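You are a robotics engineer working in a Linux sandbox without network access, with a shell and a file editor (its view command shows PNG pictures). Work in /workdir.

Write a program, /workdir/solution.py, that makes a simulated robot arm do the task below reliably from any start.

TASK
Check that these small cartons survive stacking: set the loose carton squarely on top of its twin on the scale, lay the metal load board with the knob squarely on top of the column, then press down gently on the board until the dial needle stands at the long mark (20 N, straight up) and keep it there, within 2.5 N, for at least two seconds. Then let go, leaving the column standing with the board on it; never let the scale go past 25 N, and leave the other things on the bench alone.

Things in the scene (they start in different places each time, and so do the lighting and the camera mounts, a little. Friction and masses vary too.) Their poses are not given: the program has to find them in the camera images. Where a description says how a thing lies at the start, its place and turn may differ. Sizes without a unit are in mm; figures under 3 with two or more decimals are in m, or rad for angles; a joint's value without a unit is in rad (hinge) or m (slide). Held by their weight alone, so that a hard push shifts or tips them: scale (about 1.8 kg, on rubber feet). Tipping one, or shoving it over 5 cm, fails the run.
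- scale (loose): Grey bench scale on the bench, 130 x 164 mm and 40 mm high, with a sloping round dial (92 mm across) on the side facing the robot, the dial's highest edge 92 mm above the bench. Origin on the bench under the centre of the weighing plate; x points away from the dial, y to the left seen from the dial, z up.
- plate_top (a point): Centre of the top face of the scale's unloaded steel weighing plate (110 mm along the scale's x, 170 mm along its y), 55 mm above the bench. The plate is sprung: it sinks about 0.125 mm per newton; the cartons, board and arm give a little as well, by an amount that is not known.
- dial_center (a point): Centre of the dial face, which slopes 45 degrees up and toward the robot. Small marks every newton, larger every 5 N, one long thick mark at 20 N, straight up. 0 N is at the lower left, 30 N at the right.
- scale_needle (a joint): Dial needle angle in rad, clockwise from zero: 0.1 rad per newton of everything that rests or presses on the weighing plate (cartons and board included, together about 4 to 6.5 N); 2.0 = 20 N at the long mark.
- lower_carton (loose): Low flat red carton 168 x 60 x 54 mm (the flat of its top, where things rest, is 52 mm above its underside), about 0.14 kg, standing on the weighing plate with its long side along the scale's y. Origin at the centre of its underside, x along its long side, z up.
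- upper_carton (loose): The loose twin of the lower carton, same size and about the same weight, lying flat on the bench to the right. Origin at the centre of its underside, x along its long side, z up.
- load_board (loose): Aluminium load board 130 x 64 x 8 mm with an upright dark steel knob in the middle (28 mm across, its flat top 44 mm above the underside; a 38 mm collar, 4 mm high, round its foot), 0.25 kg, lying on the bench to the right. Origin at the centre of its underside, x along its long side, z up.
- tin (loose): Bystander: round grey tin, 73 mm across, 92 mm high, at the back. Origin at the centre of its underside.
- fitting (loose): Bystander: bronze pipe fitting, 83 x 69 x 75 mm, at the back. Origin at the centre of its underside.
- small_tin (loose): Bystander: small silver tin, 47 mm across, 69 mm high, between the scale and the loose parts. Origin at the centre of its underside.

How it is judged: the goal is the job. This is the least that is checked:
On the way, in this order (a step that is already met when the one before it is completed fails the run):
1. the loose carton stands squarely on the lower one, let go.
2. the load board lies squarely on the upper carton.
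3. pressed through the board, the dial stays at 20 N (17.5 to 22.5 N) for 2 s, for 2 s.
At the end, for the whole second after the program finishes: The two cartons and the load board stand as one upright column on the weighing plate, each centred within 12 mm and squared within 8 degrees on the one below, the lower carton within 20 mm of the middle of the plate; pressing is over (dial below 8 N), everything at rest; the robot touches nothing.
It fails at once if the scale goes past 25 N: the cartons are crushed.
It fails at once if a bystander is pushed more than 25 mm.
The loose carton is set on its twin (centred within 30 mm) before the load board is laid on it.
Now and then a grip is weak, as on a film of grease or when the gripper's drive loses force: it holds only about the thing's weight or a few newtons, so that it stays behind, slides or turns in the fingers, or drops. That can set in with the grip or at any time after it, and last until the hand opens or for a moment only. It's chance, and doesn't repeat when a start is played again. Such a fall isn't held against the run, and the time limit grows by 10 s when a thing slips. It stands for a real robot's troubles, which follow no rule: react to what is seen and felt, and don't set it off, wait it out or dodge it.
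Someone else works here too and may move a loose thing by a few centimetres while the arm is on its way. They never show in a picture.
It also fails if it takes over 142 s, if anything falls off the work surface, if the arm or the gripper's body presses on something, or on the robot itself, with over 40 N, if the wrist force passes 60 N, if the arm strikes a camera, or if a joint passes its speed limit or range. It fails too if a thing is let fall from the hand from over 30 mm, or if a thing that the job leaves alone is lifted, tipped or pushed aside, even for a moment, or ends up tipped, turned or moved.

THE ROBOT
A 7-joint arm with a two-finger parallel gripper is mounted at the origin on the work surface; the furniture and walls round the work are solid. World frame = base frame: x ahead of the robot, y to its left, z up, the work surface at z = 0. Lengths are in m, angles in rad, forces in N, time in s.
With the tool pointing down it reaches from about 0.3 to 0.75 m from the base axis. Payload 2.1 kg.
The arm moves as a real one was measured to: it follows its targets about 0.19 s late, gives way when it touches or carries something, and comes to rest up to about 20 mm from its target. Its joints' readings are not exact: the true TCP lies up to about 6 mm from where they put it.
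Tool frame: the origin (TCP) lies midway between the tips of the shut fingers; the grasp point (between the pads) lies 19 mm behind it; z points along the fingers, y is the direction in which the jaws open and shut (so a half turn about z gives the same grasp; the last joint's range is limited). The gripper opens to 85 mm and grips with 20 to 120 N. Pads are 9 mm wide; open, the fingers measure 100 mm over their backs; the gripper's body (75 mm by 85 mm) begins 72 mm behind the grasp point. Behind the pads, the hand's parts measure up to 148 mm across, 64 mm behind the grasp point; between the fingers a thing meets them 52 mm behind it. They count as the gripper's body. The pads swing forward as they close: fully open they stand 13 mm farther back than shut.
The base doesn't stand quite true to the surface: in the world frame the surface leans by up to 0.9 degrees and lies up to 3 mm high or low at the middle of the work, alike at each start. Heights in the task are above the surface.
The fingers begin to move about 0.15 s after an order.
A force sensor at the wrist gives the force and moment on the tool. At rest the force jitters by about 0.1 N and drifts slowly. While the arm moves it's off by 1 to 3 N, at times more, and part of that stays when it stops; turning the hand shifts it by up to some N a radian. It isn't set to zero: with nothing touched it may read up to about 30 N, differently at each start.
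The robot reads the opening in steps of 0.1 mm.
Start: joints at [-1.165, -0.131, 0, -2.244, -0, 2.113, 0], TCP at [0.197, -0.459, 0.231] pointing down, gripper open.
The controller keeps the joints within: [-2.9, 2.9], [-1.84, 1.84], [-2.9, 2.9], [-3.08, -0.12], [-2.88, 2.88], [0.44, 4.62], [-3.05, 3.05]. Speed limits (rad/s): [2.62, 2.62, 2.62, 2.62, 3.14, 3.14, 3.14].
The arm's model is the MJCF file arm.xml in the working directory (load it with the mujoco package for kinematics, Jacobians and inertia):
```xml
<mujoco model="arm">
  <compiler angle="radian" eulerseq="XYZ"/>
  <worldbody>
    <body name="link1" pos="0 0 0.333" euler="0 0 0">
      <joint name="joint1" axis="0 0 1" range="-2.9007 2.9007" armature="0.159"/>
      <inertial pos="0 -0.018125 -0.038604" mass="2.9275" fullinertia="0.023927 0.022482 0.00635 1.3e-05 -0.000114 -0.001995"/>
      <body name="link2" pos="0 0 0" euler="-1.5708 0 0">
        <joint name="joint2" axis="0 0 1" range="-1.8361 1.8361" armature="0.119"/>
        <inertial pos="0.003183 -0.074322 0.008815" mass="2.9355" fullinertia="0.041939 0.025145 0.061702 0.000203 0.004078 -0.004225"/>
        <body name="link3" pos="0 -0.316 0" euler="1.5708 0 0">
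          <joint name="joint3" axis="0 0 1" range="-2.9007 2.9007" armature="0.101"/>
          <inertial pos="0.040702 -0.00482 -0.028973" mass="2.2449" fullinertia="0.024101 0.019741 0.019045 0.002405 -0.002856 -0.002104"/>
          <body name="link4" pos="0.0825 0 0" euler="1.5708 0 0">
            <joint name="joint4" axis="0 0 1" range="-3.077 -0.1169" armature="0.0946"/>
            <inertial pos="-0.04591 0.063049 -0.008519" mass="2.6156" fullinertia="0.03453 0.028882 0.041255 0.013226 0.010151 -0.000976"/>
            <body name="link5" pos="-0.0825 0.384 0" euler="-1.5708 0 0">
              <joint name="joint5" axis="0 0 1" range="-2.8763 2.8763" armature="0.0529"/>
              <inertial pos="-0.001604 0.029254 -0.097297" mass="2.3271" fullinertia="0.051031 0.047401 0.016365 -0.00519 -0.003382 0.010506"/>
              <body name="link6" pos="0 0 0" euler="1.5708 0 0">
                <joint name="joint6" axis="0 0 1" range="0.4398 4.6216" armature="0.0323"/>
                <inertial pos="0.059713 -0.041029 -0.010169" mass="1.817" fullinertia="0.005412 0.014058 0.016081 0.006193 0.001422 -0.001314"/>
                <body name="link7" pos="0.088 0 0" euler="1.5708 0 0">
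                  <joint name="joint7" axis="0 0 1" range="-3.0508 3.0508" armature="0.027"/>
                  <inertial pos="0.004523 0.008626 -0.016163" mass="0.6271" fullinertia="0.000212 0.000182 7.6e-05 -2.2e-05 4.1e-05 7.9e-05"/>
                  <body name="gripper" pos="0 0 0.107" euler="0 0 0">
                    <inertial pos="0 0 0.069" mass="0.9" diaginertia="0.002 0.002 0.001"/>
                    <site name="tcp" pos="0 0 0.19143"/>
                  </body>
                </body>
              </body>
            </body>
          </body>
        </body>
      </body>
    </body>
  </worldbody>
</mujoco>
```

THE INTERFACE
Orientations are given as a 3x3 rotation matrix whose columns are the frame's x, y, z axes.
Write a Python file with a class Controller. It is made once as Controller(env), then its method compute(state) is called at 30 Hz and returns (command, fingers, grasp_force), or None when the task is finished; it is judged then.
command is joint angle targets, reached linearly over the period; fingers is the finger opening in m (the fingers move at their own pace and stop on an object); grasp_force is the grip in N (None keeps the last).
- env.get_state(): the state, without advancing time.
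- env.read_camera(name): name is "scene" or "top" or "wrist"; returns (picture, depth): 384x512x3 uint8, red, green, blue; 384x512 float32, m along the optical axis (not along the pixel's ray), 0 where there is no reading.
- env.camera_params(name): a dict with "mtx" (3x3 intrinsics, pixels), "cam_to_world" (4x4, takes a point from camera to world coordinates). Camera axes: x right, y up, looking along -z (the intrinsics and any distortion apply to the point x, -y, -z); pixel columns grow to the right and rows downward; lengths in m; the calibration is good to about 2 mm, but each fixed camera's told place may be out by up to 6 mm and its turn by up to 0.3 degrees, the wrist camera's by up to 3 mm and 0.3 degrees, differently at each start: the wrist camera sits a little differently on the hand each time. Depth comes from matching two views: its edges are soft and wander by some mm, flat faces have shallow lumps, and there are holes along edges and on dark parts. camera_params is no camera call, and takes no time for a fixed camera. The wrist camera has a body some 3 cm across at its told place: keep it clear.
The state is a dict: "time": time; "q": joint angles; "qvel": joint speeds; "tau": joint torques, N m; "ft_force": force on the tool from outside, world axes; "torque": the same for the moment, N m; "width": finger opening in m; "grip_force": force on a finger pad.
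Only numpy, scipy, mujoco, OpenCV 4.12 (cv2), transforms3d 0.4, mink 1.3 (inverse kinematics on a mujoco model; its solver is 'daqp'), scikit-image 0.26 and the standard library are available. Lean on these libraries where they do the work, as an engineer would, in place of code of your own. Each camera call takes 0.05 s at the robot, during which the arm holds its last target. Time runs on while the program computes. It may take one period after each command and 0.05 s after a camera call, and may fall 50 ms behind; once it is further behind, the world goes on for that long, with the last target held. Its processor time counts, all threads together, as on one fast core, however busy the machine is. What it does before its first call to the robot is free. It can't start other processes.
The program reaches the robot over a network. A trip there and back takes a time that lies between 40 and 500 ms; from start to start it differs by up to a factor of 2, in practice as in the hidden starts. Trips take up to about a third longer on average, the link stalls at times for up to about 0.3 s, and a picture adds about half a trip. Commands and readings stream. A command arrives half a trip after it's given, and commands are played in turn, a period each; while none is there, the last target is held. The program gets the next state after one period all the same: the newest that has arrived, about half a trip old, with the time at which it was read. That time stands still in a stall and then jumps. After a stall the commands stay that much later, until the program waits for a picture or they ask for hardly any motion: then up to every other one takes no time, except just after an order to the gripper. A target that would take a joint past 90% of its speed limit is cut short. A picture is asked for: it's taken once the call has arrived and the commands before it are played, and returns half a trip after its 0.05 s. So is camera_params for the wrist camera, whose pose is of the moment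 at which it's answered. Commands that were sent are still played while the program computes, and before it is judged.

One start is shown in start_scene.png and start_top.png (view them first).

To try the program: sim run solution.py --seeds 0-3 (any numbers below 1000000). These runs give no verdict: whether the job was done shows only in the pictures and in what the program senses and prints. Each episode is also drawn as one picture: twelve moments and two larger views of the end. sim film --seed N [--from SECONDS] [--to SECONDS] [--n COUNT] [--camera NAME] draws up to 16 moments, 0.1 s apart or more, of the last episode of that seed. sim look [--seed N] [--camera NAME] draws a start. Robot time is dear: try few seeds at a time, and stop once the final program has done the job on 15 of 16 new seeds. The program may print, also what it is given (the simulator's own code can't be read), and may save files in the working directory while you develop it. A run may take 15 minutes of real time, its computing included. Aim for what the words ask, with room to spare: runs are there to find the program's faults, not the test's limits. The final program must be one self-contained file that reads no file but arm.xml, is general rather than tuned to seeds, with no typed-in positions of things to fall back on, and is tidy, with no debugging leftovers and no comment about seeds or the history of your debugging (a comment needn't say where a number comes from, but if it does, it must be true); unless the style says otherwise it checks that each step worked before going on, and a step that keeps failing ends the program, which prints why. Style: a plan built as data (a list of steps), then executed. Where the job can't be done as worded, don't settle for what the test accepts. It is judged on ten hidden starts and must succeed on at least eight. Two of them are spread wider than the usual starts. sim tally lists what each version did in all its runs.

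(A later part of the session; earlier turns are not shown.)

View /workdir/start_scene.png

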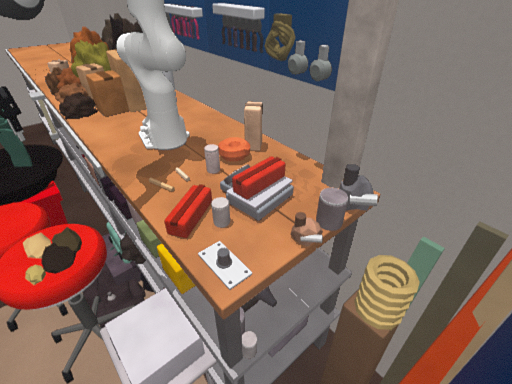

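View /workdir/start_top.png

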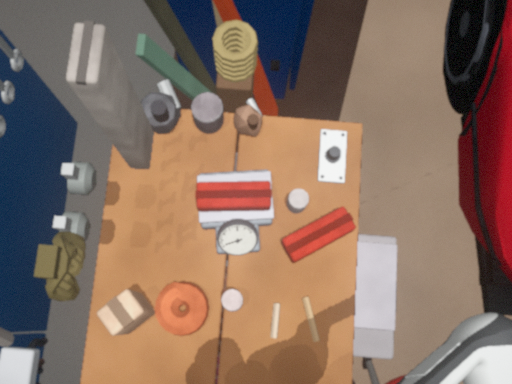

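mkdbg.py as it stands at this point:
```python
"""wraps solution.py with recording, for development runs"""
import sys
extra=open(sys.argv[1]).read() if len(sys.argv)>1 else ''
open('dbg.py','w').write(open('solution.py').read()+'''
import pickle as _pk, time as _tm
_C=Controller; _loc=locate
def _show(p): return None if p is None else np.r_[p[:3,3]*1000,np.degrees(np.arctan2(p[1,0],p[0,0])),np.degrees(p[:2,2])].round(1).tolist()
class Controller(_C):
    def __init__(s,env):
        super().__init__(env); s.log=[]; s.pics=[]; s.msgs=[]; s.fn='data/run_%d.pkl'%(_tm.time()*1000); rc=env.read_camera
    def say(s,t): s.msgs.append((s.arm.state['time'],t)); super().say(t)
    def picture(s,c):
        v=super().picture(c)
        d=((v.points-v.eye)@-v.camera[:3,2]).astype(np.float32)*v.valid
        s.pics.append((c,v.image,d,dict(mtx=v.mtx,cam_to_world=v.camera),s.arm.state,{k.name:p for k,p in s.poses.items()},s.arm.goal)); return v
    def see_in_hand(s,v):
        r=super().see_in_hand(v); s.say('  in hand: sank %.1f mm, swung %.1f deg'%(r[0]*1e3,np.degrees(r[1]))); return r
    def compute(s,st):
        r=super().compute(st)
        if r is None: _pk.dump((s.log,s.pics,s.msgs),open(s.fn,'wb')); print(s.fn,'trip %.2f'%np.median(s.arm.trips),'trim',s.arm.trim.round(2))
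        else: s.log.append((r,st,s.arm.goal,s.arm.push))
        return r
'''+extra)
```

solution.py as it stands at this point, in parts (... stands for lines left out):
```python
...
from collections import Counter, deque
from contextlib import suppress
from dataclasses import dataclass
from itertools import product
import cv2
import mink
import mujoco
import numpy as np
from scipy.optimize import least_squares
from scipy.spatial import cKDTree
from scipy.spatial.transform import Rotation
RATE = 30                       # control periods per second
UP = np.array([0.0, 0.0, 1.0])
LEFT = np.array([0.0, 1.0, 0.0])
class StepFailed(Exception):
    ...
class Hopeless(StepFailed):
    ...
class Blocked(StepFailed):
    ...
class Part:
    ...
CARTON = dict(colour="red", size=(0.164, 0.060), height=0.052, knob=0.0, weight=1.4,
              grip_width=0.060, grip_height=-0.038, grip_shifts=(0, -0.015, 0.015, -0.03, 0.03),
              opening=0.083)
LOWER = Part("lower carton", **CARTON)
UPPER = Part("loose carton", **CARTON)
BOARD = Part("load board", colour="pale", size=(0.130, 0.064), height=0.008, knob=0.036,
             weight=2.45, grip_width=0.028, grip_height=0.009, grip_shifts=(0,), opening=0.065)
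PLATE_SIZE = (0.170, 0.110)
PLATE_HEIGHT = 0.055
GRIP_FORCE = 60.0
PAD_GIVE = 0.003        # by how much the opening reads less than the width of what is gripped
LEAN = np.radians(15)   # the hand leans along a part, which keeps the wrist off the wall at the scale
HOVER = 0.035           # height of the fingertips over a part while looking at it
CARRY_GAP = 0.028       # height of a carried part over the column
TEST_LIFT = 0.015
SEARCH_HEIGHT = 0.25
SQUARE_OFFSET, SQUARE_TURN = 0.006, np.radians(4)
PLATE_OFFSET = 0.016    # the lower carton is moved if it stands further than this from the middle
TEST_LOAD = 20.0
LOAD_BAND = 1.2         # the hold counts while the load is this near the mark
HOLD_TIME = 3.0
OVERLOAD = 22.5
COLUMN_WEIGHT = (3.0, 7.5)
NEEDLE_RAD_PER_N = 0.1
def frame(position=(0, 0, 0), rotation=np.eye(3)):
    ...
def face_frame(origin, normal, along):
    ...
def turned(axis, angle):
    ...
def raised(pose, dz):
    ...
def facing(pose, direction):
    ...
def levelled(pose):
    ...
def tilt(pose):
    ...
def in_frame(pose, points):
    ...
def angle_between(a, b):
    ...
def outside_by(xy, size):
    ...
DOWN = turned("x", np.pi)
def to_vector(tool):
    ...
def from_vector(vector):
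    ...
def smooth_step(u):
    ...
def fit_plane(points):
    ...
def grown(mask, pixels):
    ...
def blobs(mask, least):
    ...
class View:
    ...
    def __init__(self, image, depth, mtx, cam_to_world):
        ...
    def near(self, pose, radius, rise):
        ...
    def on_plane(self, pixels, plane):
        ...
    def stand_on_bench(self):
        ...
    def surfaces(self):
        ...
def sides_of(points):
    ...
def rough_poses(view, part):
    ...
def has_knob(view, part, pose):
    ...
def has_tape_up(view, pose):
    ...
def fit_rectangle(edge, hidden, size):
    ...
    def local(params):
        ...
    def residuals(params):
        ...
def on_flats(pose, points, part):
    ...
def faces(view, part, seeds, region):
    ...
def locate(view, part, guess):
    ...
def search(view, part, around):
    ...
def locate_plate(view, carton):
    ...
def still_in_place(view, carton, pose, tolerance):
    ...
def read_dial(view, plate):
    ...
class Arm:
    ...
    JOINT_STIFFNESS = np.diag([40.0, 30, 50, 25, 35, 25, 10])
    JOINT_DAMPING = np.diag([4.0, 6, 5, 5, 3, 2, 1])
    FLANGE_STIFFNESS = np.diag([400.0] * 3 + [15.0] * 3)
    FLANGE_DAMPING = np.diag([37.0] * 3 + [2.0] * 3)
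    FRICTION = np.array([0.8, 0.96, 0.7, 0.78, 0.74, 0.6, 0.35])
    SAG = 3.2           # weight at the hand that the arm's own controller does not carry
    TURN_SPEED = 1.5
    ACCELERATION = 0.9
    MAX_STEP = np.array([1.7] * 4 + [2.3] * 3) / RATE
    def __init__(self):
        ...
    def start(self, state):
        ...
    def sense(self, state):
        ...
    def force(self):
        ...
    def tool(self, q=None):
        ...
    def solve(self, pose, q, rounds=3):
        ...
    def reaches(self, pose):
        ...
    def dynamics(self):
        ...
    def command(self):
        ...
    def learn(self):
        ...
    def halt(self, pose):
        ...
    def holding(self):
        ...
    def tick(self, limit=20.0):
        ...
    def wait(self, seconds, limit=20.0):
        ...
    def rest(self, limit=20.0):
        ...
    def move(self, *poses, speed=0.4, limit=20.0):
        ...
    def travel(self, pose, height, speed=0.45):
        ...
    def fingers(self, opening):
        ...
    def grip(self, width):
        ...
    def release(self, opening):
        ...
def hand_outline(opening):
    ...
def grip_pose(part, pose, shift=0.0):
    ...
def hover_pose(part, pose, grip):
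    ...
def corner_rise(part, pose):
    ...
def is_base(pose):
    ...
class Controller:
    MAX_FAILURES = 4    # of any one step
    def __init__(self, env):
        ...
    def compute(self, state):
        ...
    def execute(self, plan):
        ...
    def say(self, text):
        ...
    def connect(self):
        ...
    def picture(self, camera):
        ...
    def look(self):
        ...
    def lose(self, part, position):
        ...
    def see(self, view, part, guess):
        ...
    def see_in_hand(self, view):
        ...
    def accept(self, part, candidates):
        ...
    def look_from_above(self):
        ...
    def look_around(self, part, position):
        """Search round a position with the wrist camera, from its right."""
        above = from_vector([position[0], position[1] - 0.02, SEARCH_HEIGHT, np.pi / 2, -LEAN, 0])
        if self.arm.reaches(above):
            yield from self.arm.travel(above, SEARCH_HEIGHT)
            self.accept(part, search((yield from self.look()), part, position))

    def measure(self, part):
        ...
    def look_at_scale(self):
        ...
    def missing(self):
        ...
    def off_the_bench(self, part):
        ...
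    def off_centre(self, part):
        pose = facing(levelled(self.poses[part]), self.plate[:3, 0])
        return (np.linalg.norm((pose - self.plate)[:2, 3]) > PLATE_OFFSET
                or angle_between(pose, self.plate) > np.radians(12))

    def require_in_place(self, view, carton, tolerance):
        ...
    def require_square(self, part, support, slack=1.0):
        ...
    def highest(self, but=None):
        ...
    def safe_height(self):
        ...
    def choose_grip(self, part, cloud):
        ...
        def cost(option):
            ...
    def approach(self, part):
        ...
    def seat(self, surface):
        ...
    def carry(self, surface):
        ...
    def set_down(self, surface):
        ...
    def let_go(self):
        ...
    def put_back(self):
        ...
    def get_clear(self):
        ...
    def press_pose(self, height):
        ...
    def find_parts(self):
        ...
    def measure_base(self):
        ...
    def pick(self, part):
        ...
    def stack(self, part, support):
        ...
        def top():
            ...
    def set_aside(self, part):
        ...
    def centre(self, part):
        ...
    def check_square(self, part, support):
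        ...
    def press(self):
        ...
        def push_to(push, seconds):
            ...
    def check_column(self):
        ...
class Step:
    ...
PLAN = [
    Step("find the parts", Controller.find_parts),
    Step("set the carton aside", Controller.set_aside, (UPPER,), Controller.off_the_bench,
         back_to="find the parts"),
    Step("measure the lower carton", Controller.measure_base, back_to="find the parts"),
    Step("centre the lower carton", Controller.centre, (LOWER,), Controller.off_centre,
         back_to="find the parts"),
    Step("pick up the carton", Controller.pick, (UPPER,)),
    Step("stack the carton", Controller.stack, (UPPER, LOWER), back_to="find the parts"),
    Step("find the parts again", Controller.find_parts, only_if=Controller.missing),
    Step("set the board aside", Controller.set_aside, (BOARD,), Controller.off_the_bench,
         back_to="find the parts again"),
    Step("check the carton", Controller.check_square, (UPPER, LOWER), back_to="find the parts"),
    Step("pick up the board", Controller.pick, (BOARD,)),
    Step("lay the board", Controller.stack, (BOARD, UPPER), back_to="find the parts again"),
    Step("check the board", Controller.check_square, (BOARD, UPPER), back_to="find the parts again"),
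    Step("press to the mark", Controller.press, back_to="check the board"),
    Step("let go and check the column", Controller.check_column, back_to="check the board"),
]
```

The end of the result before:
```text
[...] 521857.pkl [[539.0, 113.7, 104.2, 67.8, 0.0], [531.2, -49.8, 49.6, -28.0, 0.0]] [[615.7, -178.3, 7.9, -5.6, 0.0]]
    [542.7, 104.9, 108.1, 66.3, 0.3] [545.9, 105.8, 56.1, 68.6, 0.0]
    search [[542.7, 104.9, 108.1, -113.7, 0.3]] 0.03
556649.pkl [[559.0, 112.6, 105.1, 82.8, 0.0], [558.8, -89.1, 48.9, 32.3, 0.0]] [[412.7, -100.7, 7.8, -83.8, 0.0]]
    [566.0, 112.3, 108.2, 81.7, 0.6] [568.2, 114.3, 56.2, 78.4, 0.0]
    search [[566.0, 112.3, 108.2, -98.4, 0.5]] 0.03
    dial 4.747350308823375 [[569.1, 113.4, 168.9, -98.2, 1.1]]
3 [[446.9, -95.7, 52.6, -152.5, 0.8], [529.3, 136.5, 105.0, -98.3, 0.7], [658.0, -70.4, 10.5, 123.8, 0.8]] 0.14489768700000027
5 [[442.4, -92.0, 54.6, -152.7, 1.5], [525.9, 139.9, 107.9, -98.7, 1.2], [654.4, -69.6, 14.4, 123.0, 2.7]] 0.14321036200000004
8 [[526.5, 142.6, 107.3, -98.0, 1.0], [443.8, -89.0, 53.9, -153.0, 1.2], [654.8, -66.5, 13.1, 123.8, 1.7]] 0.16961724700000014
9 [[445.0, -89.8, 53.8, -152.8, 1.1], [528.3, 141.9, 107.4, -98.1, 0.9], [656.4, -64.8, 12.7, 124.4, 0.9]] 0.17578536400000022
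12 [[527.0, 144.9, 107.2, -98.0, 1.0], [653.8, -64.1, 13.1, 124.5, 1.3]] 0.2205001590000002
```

```bash
cd /workdir; sed -i 's/> np.radians(12))/> np.radians(15))/' solution.py; python mkdbg.py inj1.txt; cp dbg.py dbg1.py; sim run dbg1.py --seeds 11,13,14,15 2>&1 | grep -v "dial \|in hand"
```

```text
seed 11: ran (121.45 s, 0.18 s of it while the program computed)
  peaks (forces smoothed over 0.04 s; joint_speed as a share of its limit): {'wrist_N': 8.43, 'joint_speed': 0.53}
  printed:
    [  0.9 s] done: find the parts
    [  5.0 s] done: measure the lower carton
    [ 13.0 s] done: pick up the carton
    [ 13.9 s] INJECT drop
    [ 14.9 s] failed: stack the carton: it slipped out of the fingers
    [ 18.7 s] done: find the parts
    [ 39.2 s] done: set the carton aside
    [ 42.1 s] done: measure the lower carton
    [ 50.0 s] done: pick up the carton
    [ 56.1 s] done: stack the carton
    [ 58.1 s] the loose carton is 0.6 mm and 0.3 deg off the lower carton
    [ 58.1 s] done: check the carton
    [ 66.1 s] done: pick up the board
    [ 67.1 s] INJECT drop
    [ 68.2 s] failed: lay the board: it slipped out of the fingers
    [ 81.1 s] failed: find the parts again: the load board is nowhere to be seen right side up
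    [ 93.6 s] failed: find the parts again: the load board is nowhere to be seen right side up
    [106.2 s] failed: find the parts again: the load board is nowhere to be seen right side up
    [118.8 s] failed: find the parts again: the load board is nowhere to be seen right side up
    [119.7 s] giving up on 'find the parts again' after 4 tries: the load board is nowhere to be seen right side up
    data/run_1799219085463.pkl trip 0.44 trim [ 0.04 -0.16  0.08  0.25  0.15  0.03  0.04]
seed 13: ran (86.25 s, 0.06 s of it while the program computed)
  peaks (forces smoothed over 0.04 s; joint_speed as a share of its limit): {'wrist_N': 5.04, 'joint_speed': 0.48}; upsets: ['upper_carton was moved 32 mm at 3.2 s']
  printed:
    [  0.9 s] done: find the parts
    [  5.6 s] done: measure the lower carton
    [ 15.6 s] done: pick up the carton
    [ 16.7 s] INJECT drop
    [ 17.8 s] failed: stack the carton: it slipped out of the fingers
    [ 30.7 s] failed: find the parts: the loose carton is nowhere to be seen right side up
    [ 38.2 s] done: find the parts
    [ 42.9 s] done: measure the lower carton
    [ 45.9 s] failed: pick up the carton: the loose carton is not where it was expected
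    [ 59.7 s] failed: pick up the carton: the loose carton is nowhere to be seen right side up
    [ 72.0 s] failed: pick up the carton: the loose carton is nowhere to be seen right side up
    [ 83.2 s] failed: pick up the carton: the loose carton is not where it was expected
    [ 84.5 s] giving up on 'pick up the carton' after 4 tries: the loose carton is not where it was expected
    data/run_1799219085415.pkl trip 0.42 trim [-0.02 -0.4  -0.17  0.33  0.15  0.03  0.03]
seed 14: ran (31.47 s, 0.05 s of it while the program computed)
  peaks (forces smoothed over 0.04 s; joint_speed as a share of its limit): {'wrist_N': 4.63, 'joint_speed': 0.5}
  printed:
    [  0.7 s] done: find the parts
    [  5.9 s] done: measure the lower carton
    [ 15.7 s] done: pick up the carton
    [ 17.2 s] INJECT drop
    [ 18.3 s] failed: stack the carton: it slipped out of the fingers
    [ 21.9 s] done: find the parts
    [ 24.3 s] done: measure the lower carton
    [ 28.5 s] failed: pick up the carton: the loose carton has rolled over, and this program cannot right it
    [ 29.7 s] giving up on 'pick up the carton' after 1 tries: the loose carton has rolled over, and this program cannot right it
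    data/run_1799219085417.pkl trip 0.36 trim [ 0.04 -0.33  0.06  0.21  0.15  0.06  0.04]
seed 15: ran (63.62 s, 0.05 s of it while the program computed)
  peaks (forces smoothed over 0.04 s; joint_speed as a share of its limit): {'wrist_N': 5.88, 'joint_speed': 0.49}
  printed:
    [  0.8 s] done: find the parts
    [  5.0 s] done: measure the lower carton
    [ 14.6 s] done: pick up the carton
    [ 15.5 s] INJECT drop
    [ 16.5 s] failed: stack the carton: it slipped out of the fingers
    [ 19.9 s] done: find the parts
    [ 21.9 s] done: measure the lower carton
    [ 24.6 s] failed: pick up the carton: the loose carton is not where it was expected
    [ 38.3 s] failed: pick up the carton: the loose carton is nowhere to be seen right side up
    [ 48.5 s] failed: pick up the carton: the loose carton is not where it was expected
    [ 60.6 s] failed: pick up the carton: the loose carton is not where it was expected
    [ 62.0 s] giving up on 'pick up the carton' after 4 tries: the loose carton is not where it was expected
    data/run_1799219085378.pkl trip 0.36 trim [ 0.03 -0.4  -0.34  0.25  0.11  0.04  0.03]
seed 11 drawn, picture: /workdir/pics/film_16_11.png
seed 13 drawn, picture: /workdir/pics/film_16_13.png
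seed 14 drawn, picture: /workdir/pics/film_16_14.png
seed 15 drawn, picture: /workdir/pics/film_16_15.png
4 run
```

```bash
cd /workdir; cat > v11.py <<'EOF'
import pickle,sys,numpy as np,cv2
rows=[]
for a in sys.argv[1:]:
    k,t0=a.split(':'); import glob; log,pics,msgs=pickle.load(open(glob.glob('data/run*%s.pkl'%k)[0],'rb')); ims=[]
    for i,p in enumerate(pics):
        if p[4]['time']>=float(t0): im=p[1][...,::-1].copy(); cv2.putText(im,'%s #%d %.1f'%(k,i,p[4]['time']),(5,20),0,.7,(0,255,0),2); ims.append(im)
    ims=(ims+[ims[0]*0]*4)[:4]; rows.append(np.hstack(ims))
cv2.imwrite('m.png',np.vstack(rows))
EOF
python v11.py 085463:15 085463:68 085415:18 085417:18 085378:17
```

View /workdir/m.png

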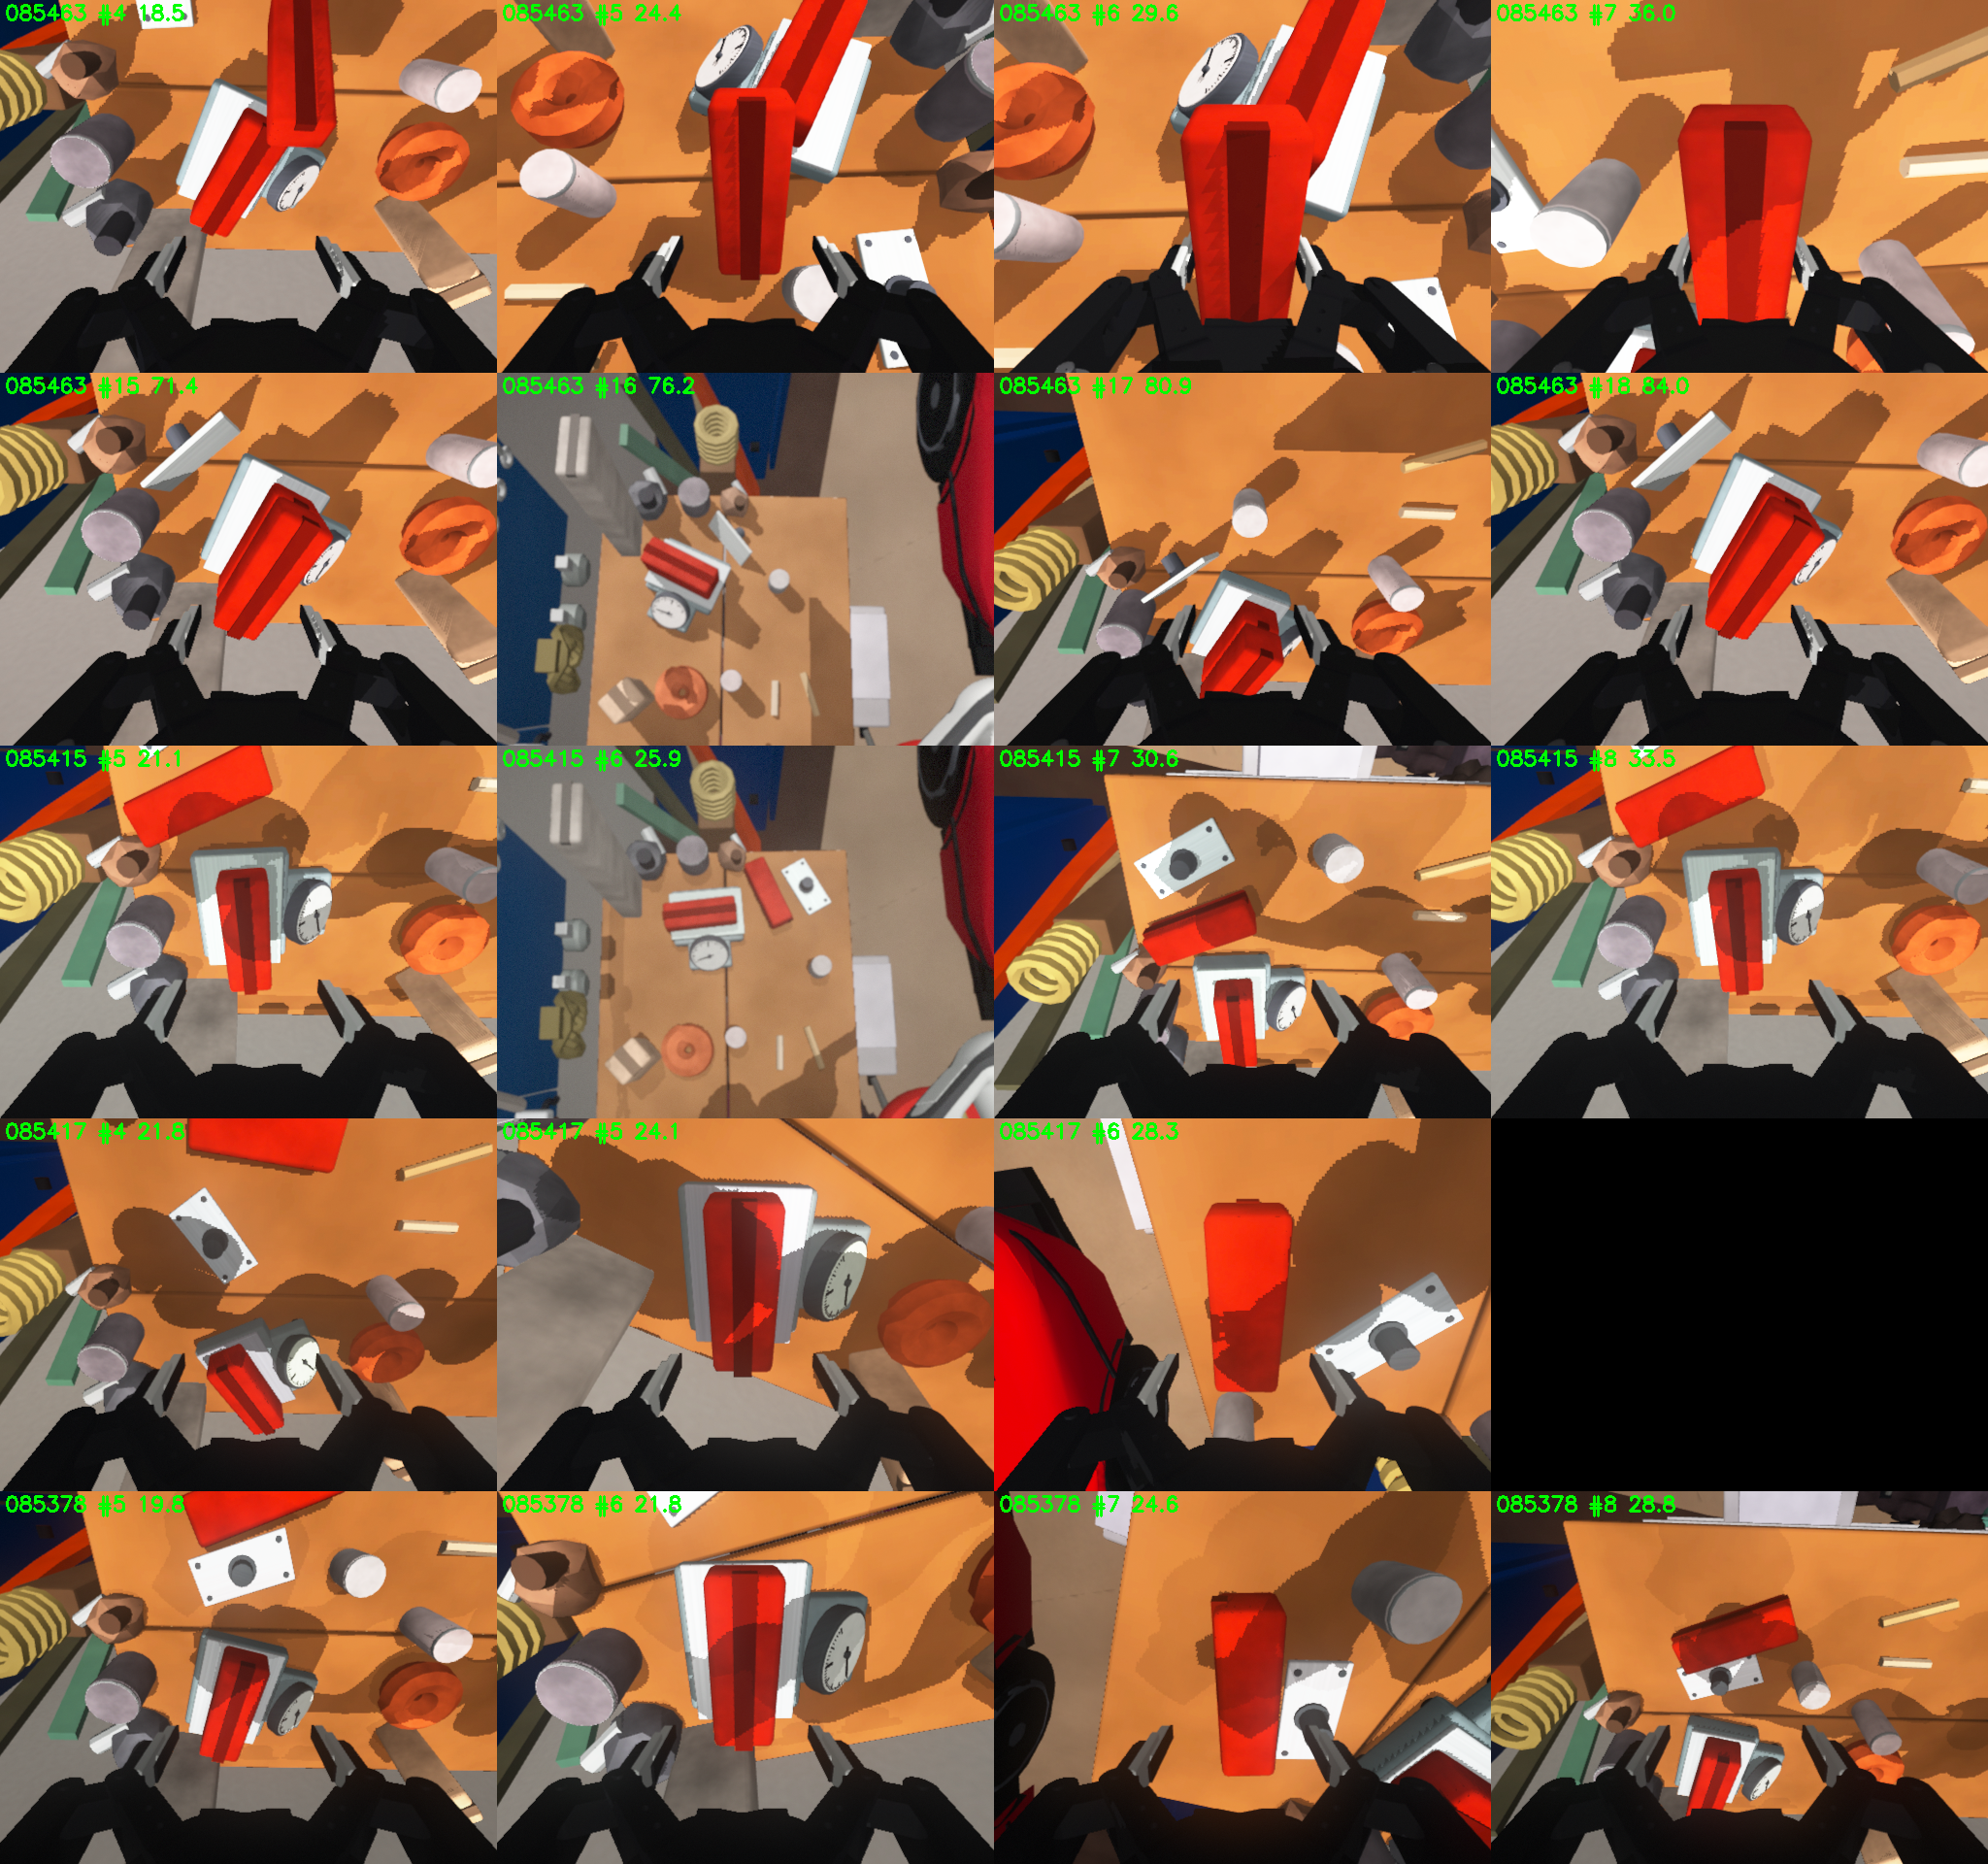

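```bash
cd /workdir; sed -i 's/position\[1\] - 0.02, SEARCH/position[1] - 0.08, SEARCH/' solution.py
cat > inj3.txt <<'EOF'

_D=Controller
class Controller(_D):
    """make the program itself put the lower carton off centre, then let it correct that"""
    done=set()
    def measure_base(s):
        yield from super().measure_base()
_mb=_C.measure_base
def _fake(s):
    yield from _mb(s)
    if 'p' not in s.done: s.done.add('p'); s.plate=s.plate@frame((-0.022,0.012,0)); s.say('INJECT plate')
PLAN[2]=Step(PLAN[2].name,_fake,back_to=PLAN[2].back_to)
EOF
cat > inj4.txt <<'EOF'

_D=Controller
class Controller(_D):
    """drop both parts as they are raised; lay the board crooked once"""
    done=set(); n=0
    def set_down(s,p):
        if s.held is BOARD and 'crooked' not in s.done: s.done.add('crooked'); p=p@frame((0.01,0.004,0))@turned('z',.12); s.say('INJECT crooked')
        yield from super().set_down(p)
    def compute(s,st):
        r=super().compute(st)
        if r is None: return r
        h=s.held
        if h and h not in s.done and s.arm.holding() and s.arm.goal[2,3]-s.taken_at[2,3]>0.018:
            s.done.add(h); s.n=9; s.w=h.grip_width+.008; s.say('INJECT drop')
        if s.n>0: s.n-=1; return r[0],s.w,r[2]
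        return r
EOF
python mkdbg.py inj3.txt; cp dbg.py dbg3.py; python mkdbg.py inj4.txt; cp dbg.py dbg4.py; (sim run dbg3.py --seeds 16; sim run dbg4.py --seeds 17 ) 2>&1 | grep -v "in hand"
```

```text
seed 16: ran (74.67 s, 0.05 s of it while the program computed)
  peaks (forces smoothed over 0.04 s; joint_speed as a share of its limit): {'wrist_N': 13.78, 'joint_speed': 0.58}; upsets: ['upper_carton was moved 20 mm at 4.9 s']
  printed:
    [  6.0 s] done: find the parts
    [  8.8 s] INJECT plate
    [  8.8 s] done: measure the lower carton
    [ 22.6 s] done: centre the lower carton
    [ 30.8 s] done: pick up the carton
    [ 37.0 s] done: stack the carton
    [ 39.0 s] the loose carton is 1.7 mm and 0.0 deg off the lower carton
    [ 39.0 s] done: check the carton
    [ 47.0 s] done: pick up the board
    [ 53.3 s] done: lay the board
    [ 55.1 s] the load board is 1.3 mm and 0.7 deg off the loose carton
    [ 55.1 s] done: check the board
    [ 63.3 s] dial 14.5 N
    [ 65.9 s] dial 19.6 N
    [ 67.2 s] dial 19.4 N
    [ 68.4 s] dial 19.6 N
    [ 69.7 s] dial 19.6 N
    [ 71.2 s] done: press to the mark
    [ 72.9 s] the load board is 1.5 mm and 0.2 deg off the loose carton
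    [ 72.9 s] done: let go and check the column
    data/run_1799219264556.pkl trip 0.47 trim [ 0.25  0.05  0.34 -0.02  0.18  0.08  0.03]
seed 16 drawn, picture: /workdir/pics/film_17_16.png
1 run
seed 17: ran (130.15 s, 0.08 s of it while the program computed)
  peaks (forces smoothed over 0.04 s; joint_speed as a share of its limit): {'wrist_N': 14.62, 'joint_speed': 0.57}
  printed:
    [  1.1 s] done: find the parts
    [  5.7 s] done: measure the lower carton
    [ 14.3 s] done: pick up the carton
    [ 14.5 s] INJECT drop
    [ 15.7 s] failed: stack the carton: it slipped out of the fingers
    [ 19.9 s] done: find the parts
    [ 22.5 s] done: measure the lower carton
    [ 31.0 s] done: pick up the carton
    [ 37.7 s] done: stack the carton
    [ 39.9 s] the loose carton is 1.1 mm and 0.3 deg off the lower carton
    [ 39.9 s] done: check the carton
    [ 48.5 s] done: pick up the board
    [ 48.6 s] INJECT drop
    [ 49.8 s] failed: lay the board: it slipped out of the fingers
    [ 53.7 s] done: find the parts again
    [ 56.4 s] the loose carton is 1.6 mm and 0.1 deg off the lower carton
    [ 56.4 s] done: check the carton
    [ 64.9 s] done: pick up the board
    [ 68.5 s] INJECT crooked
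    [ 71.9 s] done: lay the board
    [ 74.0 s] failed: check the board: the load board is 9.6 mm and 6.6 deg off the loose carton
    [ 88.8 s] done: set the board aside
    [ 92.3 s] the loose carton is 0.7 mm and 0.3 deg off the lower carton
    [ 92.3 s] done: check the carton
    [100.9 s] done: pick up the board
    [107.8 s] done: lay the board
    [109.8 s] the load board is 1.1 mm and 0.5 deg off the loose carton
    [109.8 s] done: check the board
    [118.1 s] dial 13.6 N
    [120.9 s] dial 19.6 N
    [122.3 s] dial 19.4 N
    [123.6 s] dial 19.6 N
    [125.0 s] dial 19.5 N
    [126.4 s] done: press to the mark
    [128.3 s] the load board is 4.1 mm and 0.2 deg off the loose carton
    [128.3 s] done: let go and check the column
    data/run_1799219336227.pkl trip 0.52 trim [ 0.13  0.05  0.25 -0.01  0.13  0.07  0.03]
seed 17 drawn, picture: /workdir/pics/film_18_17.png
1 run
```

```bash
cd /workdir; cat > t4.py <<'EOF'
import pickle,glob,numpy as np,cv2,time,solution as S
def show(p): return None if p is None else np.r_[p[:3,3]*1000,np.degrees(np.arctan2(p[1,0],p[0,0])),np.degrees(S.tilt(p))].round(1).tolist()
V=lambda p:S.View(p[1],p[2],p[3]['mtx'],p[3]['cam_to_world'])
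log,pics,msgs=pickle.load(open('data/run_1799219264556.pkl','rb')); v=V(pics[0]); v.stand_on_bench()
print([show(p) for p in S.rough_poses(v,S.LOWER)],[show(p) for p in S.rough_poses(v,S.BOARD)])
z=cv2.applyColorMap(np.clip((v.points[...,2]+.01)/.14*255,0,255).astype(np.uint8),cv2.COLORMAP_TURBO); z[~v.valid]=0
m=np.dstack([v.masks['pale']*255,v.masks['pale']*255,v.masks['red']*255]).astype(np.uint8)
top=cv2.resize(np.hstack([a[80:350,90:400] for a in(v.image[...,::-1],z,m)]),(2048,594),interpolation=0)
o=[]
for i in (2,3,5,6):
    p=pics[i]; w=V(p); lo=S.locate(w,S.LOWER,p[5]['lower carton']); print(i,p[4]['time'],show(lo),show(S.locate_plate(w,lo)) if lo is not None else None); o.append(p[1][...,::-1])
cv2.imwrite('m3.png',np.vstack([top,np.hstack(o)]))
for fn,rs in(('data/run_1799219264556.pkl',[(9,22)]),('data/run_1799219336227.pkl',[(75,83)])):
  log=pickle.load(open(fn,'rb'))[0]
  for a,b in rs:
    F=np.array([l[1]['ft_force'][2] for l in log if a<l[1]['time']<b]); print('Fz peak',F.max()-np.median(F))
EOF
python t4.py
```

View /workdir/m3.png

```text
[[534.2, 68.1, 105.5, 76.8, 0.0]] [[649.5, -161.1, 10.9, -68.5, 0.0]]
2 8.6417 [543.0, 67.3, 107.9, 75.5, 0.5] [549.0, 66.5, 55.9, 75.8, 0.0]
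3 10.3667 [542.6, 68.0, 108.2, 75.6, 0.4] [548.7, 67.8, 56.2, 76.1, 0.0]
5 17.4333 [532.1, 46.8, 135.5, 75.7, 0.2] None
6 22.5583 [531.3, 48.0, 107.9, 75.9, 0.4] None
Fz peak 5.160015475750646
Fz peak 3.24413751825217
```

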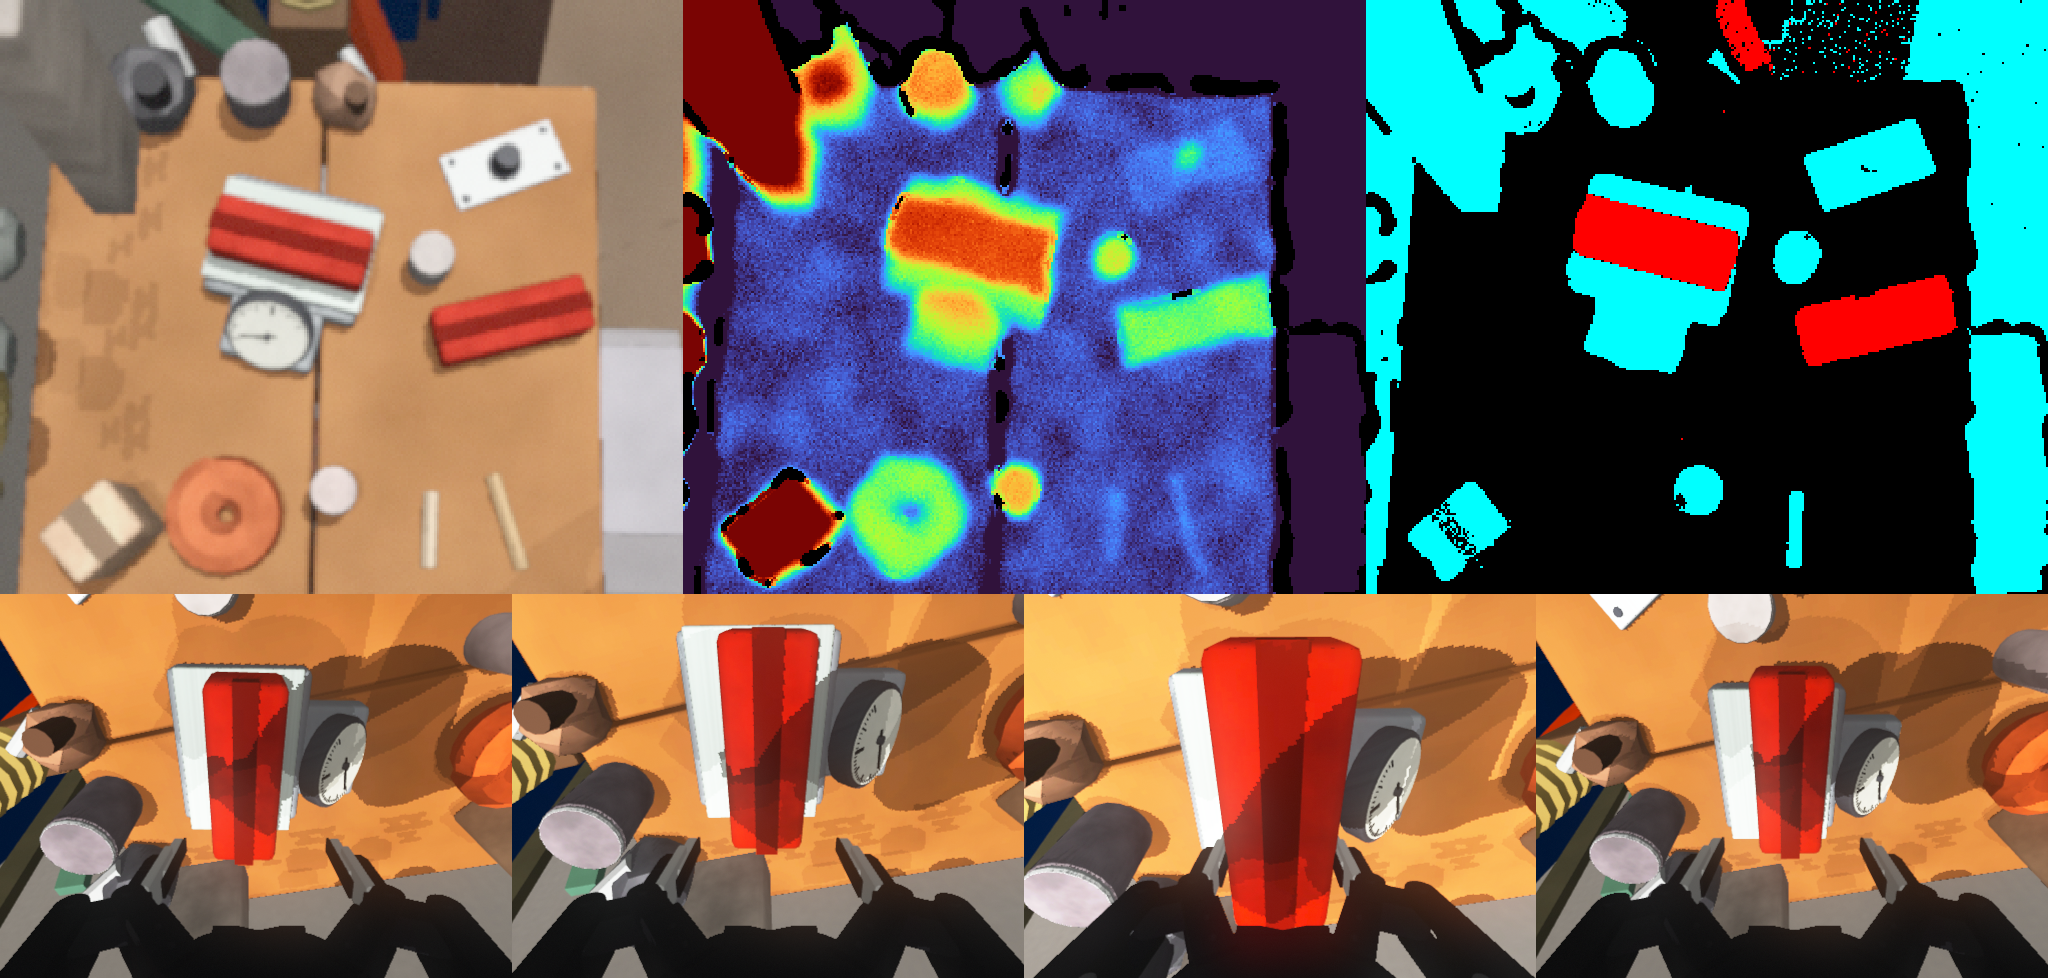

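```bash
cd /workdir; cat > t5.py <<'EOF'
exec(open('t4.py').read().split('z=cv2')[0])
z=v.points[...,2]
for b in S.blobs(v.masks['red']&(z>.02)&(z<.085),300):
    lv=np.median(z[b]); c,*sd=S.sides_of(v.on_plane(b,S.frame(lv*S.UP))); print(b.sum(),lv,c,np.linalg.norm(sd,axis=1),np.median(v.normals[b,2]))
PL=S.Part('plate','pale',(.17,.11),0,0,0,0,0,(),0)
for fn in sorted(glob.glob('data/run*')):
    log,pics,msgs=pickle.load(open(fn,'rb'))
    r=[]
    for b in S.blobs(V(pics[0]).masks['red'],1200)[:0]:pass
    tv=V(pics[0]); tv.stand_on_bench(); z=tv.points[...,2]
    nz=[round(float(np.median(tv.normals[b,2])),2) for k,lo,hi in(('red',.02,.135),('pale',-.025,.03)) for b in S.blobs(tv.masks[k]&(z>lo)&(z<hi)&(np.abs(tv.points[...,1])<.27)&(tv.points[...,0]>.35)&(tv.points[...,0]<.75),900)]
    for t,m in msgs:
        if 'done: measure' in m or 'done: centre' in m:
            p=[p for p in pics if p[4]['time']<=t][-1]; w=V(p); lo=S.locate(w,S.LOWER,S.facing(p[5]['lower carton'],S.LEFT))
            print(nz,show(S.locate_plate(w,lo)),show(S.locate(w,PL,S.raised(lo,-.052))))
EOF
python t5.py
```

```text
[[534.2, 68.1, 105.5, 76.8, 0.0]] [[649.5, -161.1, 10.9, -68.5, 0.0]]
1848 0.049586058 [ 0.47050712 -0.1643984 ] [0.1669215  0.06213491] 0.695448
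[0.84, 0.88, 0.93] [528.9, 145.4, 55.4, 82.4, 0.0] [529.1, 146.1, 55.8, 82.5, 0.4]
[0.85, 0.86, 0.94] [567.3, 113.0, 51.9, 89.1, 0.0] [567.2, 114.3, 52.3, 89.2, 0.7]
[0.93, 0.93, 0.95] [548.9, 32.8, 51.7, 71.4, 0.0] [549.2, 33.7, 51.9, 71.3, 0.5]
[0.91, 0.84, 0.93] [537.5, 117.0, 55.6, 115.1, 0.0] [536.7, 119.6, 56.2, 114.8, 0.8]
[0.91, 0.87, 0.93] [525.7, 120.1, 53.3, 96.2, 0.0] [525.6, 121.5, 53.4, 96.0, 0.6]
[0.89, 0.77, 0.95] [528.4, 107.7, 56.1, 103.7, 0.0] [527.8, 109.9, 56.5, 103.6, 0.7]
[0.87, 0.9, 0.94] [527.3, 97.4, 54.6, 80.6, 0.0] [528.0, 98.3, 55.0, 80.4, 0.4]
[0.83, 0.89, 0.94] [536.0, 123.3, 54.6, 65.4, 0.0] [536.5, 124.7, 55.5, 65.4, 0.2]
[0.84, 0.93, 0.95] [545.9, 105.8, 56.1, 68.6, 0.0] [546.3, 106.3, 59.2, 69.0, 3.2]
[0.84, 0.93, 0.95] [545.9, 105.9, 55.9, 68.7, 0.0] [546.4, 107.4, 56.5, 68.6, 0.4]
[0.89, 0.88, 0.91] [568.2, 114.3, 56.2, 78.4, 0.0] [568.4, 115.8, 60.3, 78.9, 4.5]
[0.92, 0.78, 0.94] [565.6, 121.3, 56.8, 75.7, 0.0] [565.7, 122.2, 60.3, 75.3, 4.7]
[0.92, 0.78, 0.94] [565.6, 122.4, 56.8, 75.2, 0.0] [565.3, 123.0, 60.8, 75.4, 5.0]
[0.9, 0.91, 0.93] [579.6, 77.5, 54.9, 92.5, 0.0] [579.6, 79.5, 55.3, 92.5, 1.0]
[0.9, 0.91, 0.93] [579.6, 78.0, 54.6, 92.6, 0.0] [579.5, 79.5, 54.9, 92.5, 0.7]
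[0.78, 0.83, 0.91] [504.0, 171.2, 54.8, 116.4, 0.0] [503.3, 172.9, 55.2, 116.3, 1.1]
[0.78, 0.83, 0.91] [504.1, 171.5, 54.4, 116.5, 0.0] [503.4, 173.1, 54.8, 116.5, 0.9]
[0.83, 0.89, 0.94] [536.6, 123.6, 54.6, 65.3, 0.0] [536.5, 124.7, 55.4, 65.5, 0.3]
[0.83, 0.89, 0.94] [535.5, 123.7, 54.9, 65.3, 0.0] [536.2, 125.0, 55.8, 65.3, 0.1]
[0.91, 0.7, 0.94] [549.0, 66.5, 55.9, 75.8, 0.0] [548.9, 67.4, 56.4, 76.0, 0.2]
[0.91, 0.7, 0.94] None [549.0, 67.2, 56.6, 76.3, 0.9]
[0.91, 0.84, 0.94] [580.9, 59.3, 55.3, 80.5, 0.0] [580.7, 60.4, 55.5, 81.0, 0.4]
[0.91, 0.84, 0.94] [580.7, 58.7, 55.3, 80.6, 0.0] [580.8, 60.7, 55.5, 80.8, 0.5]
```

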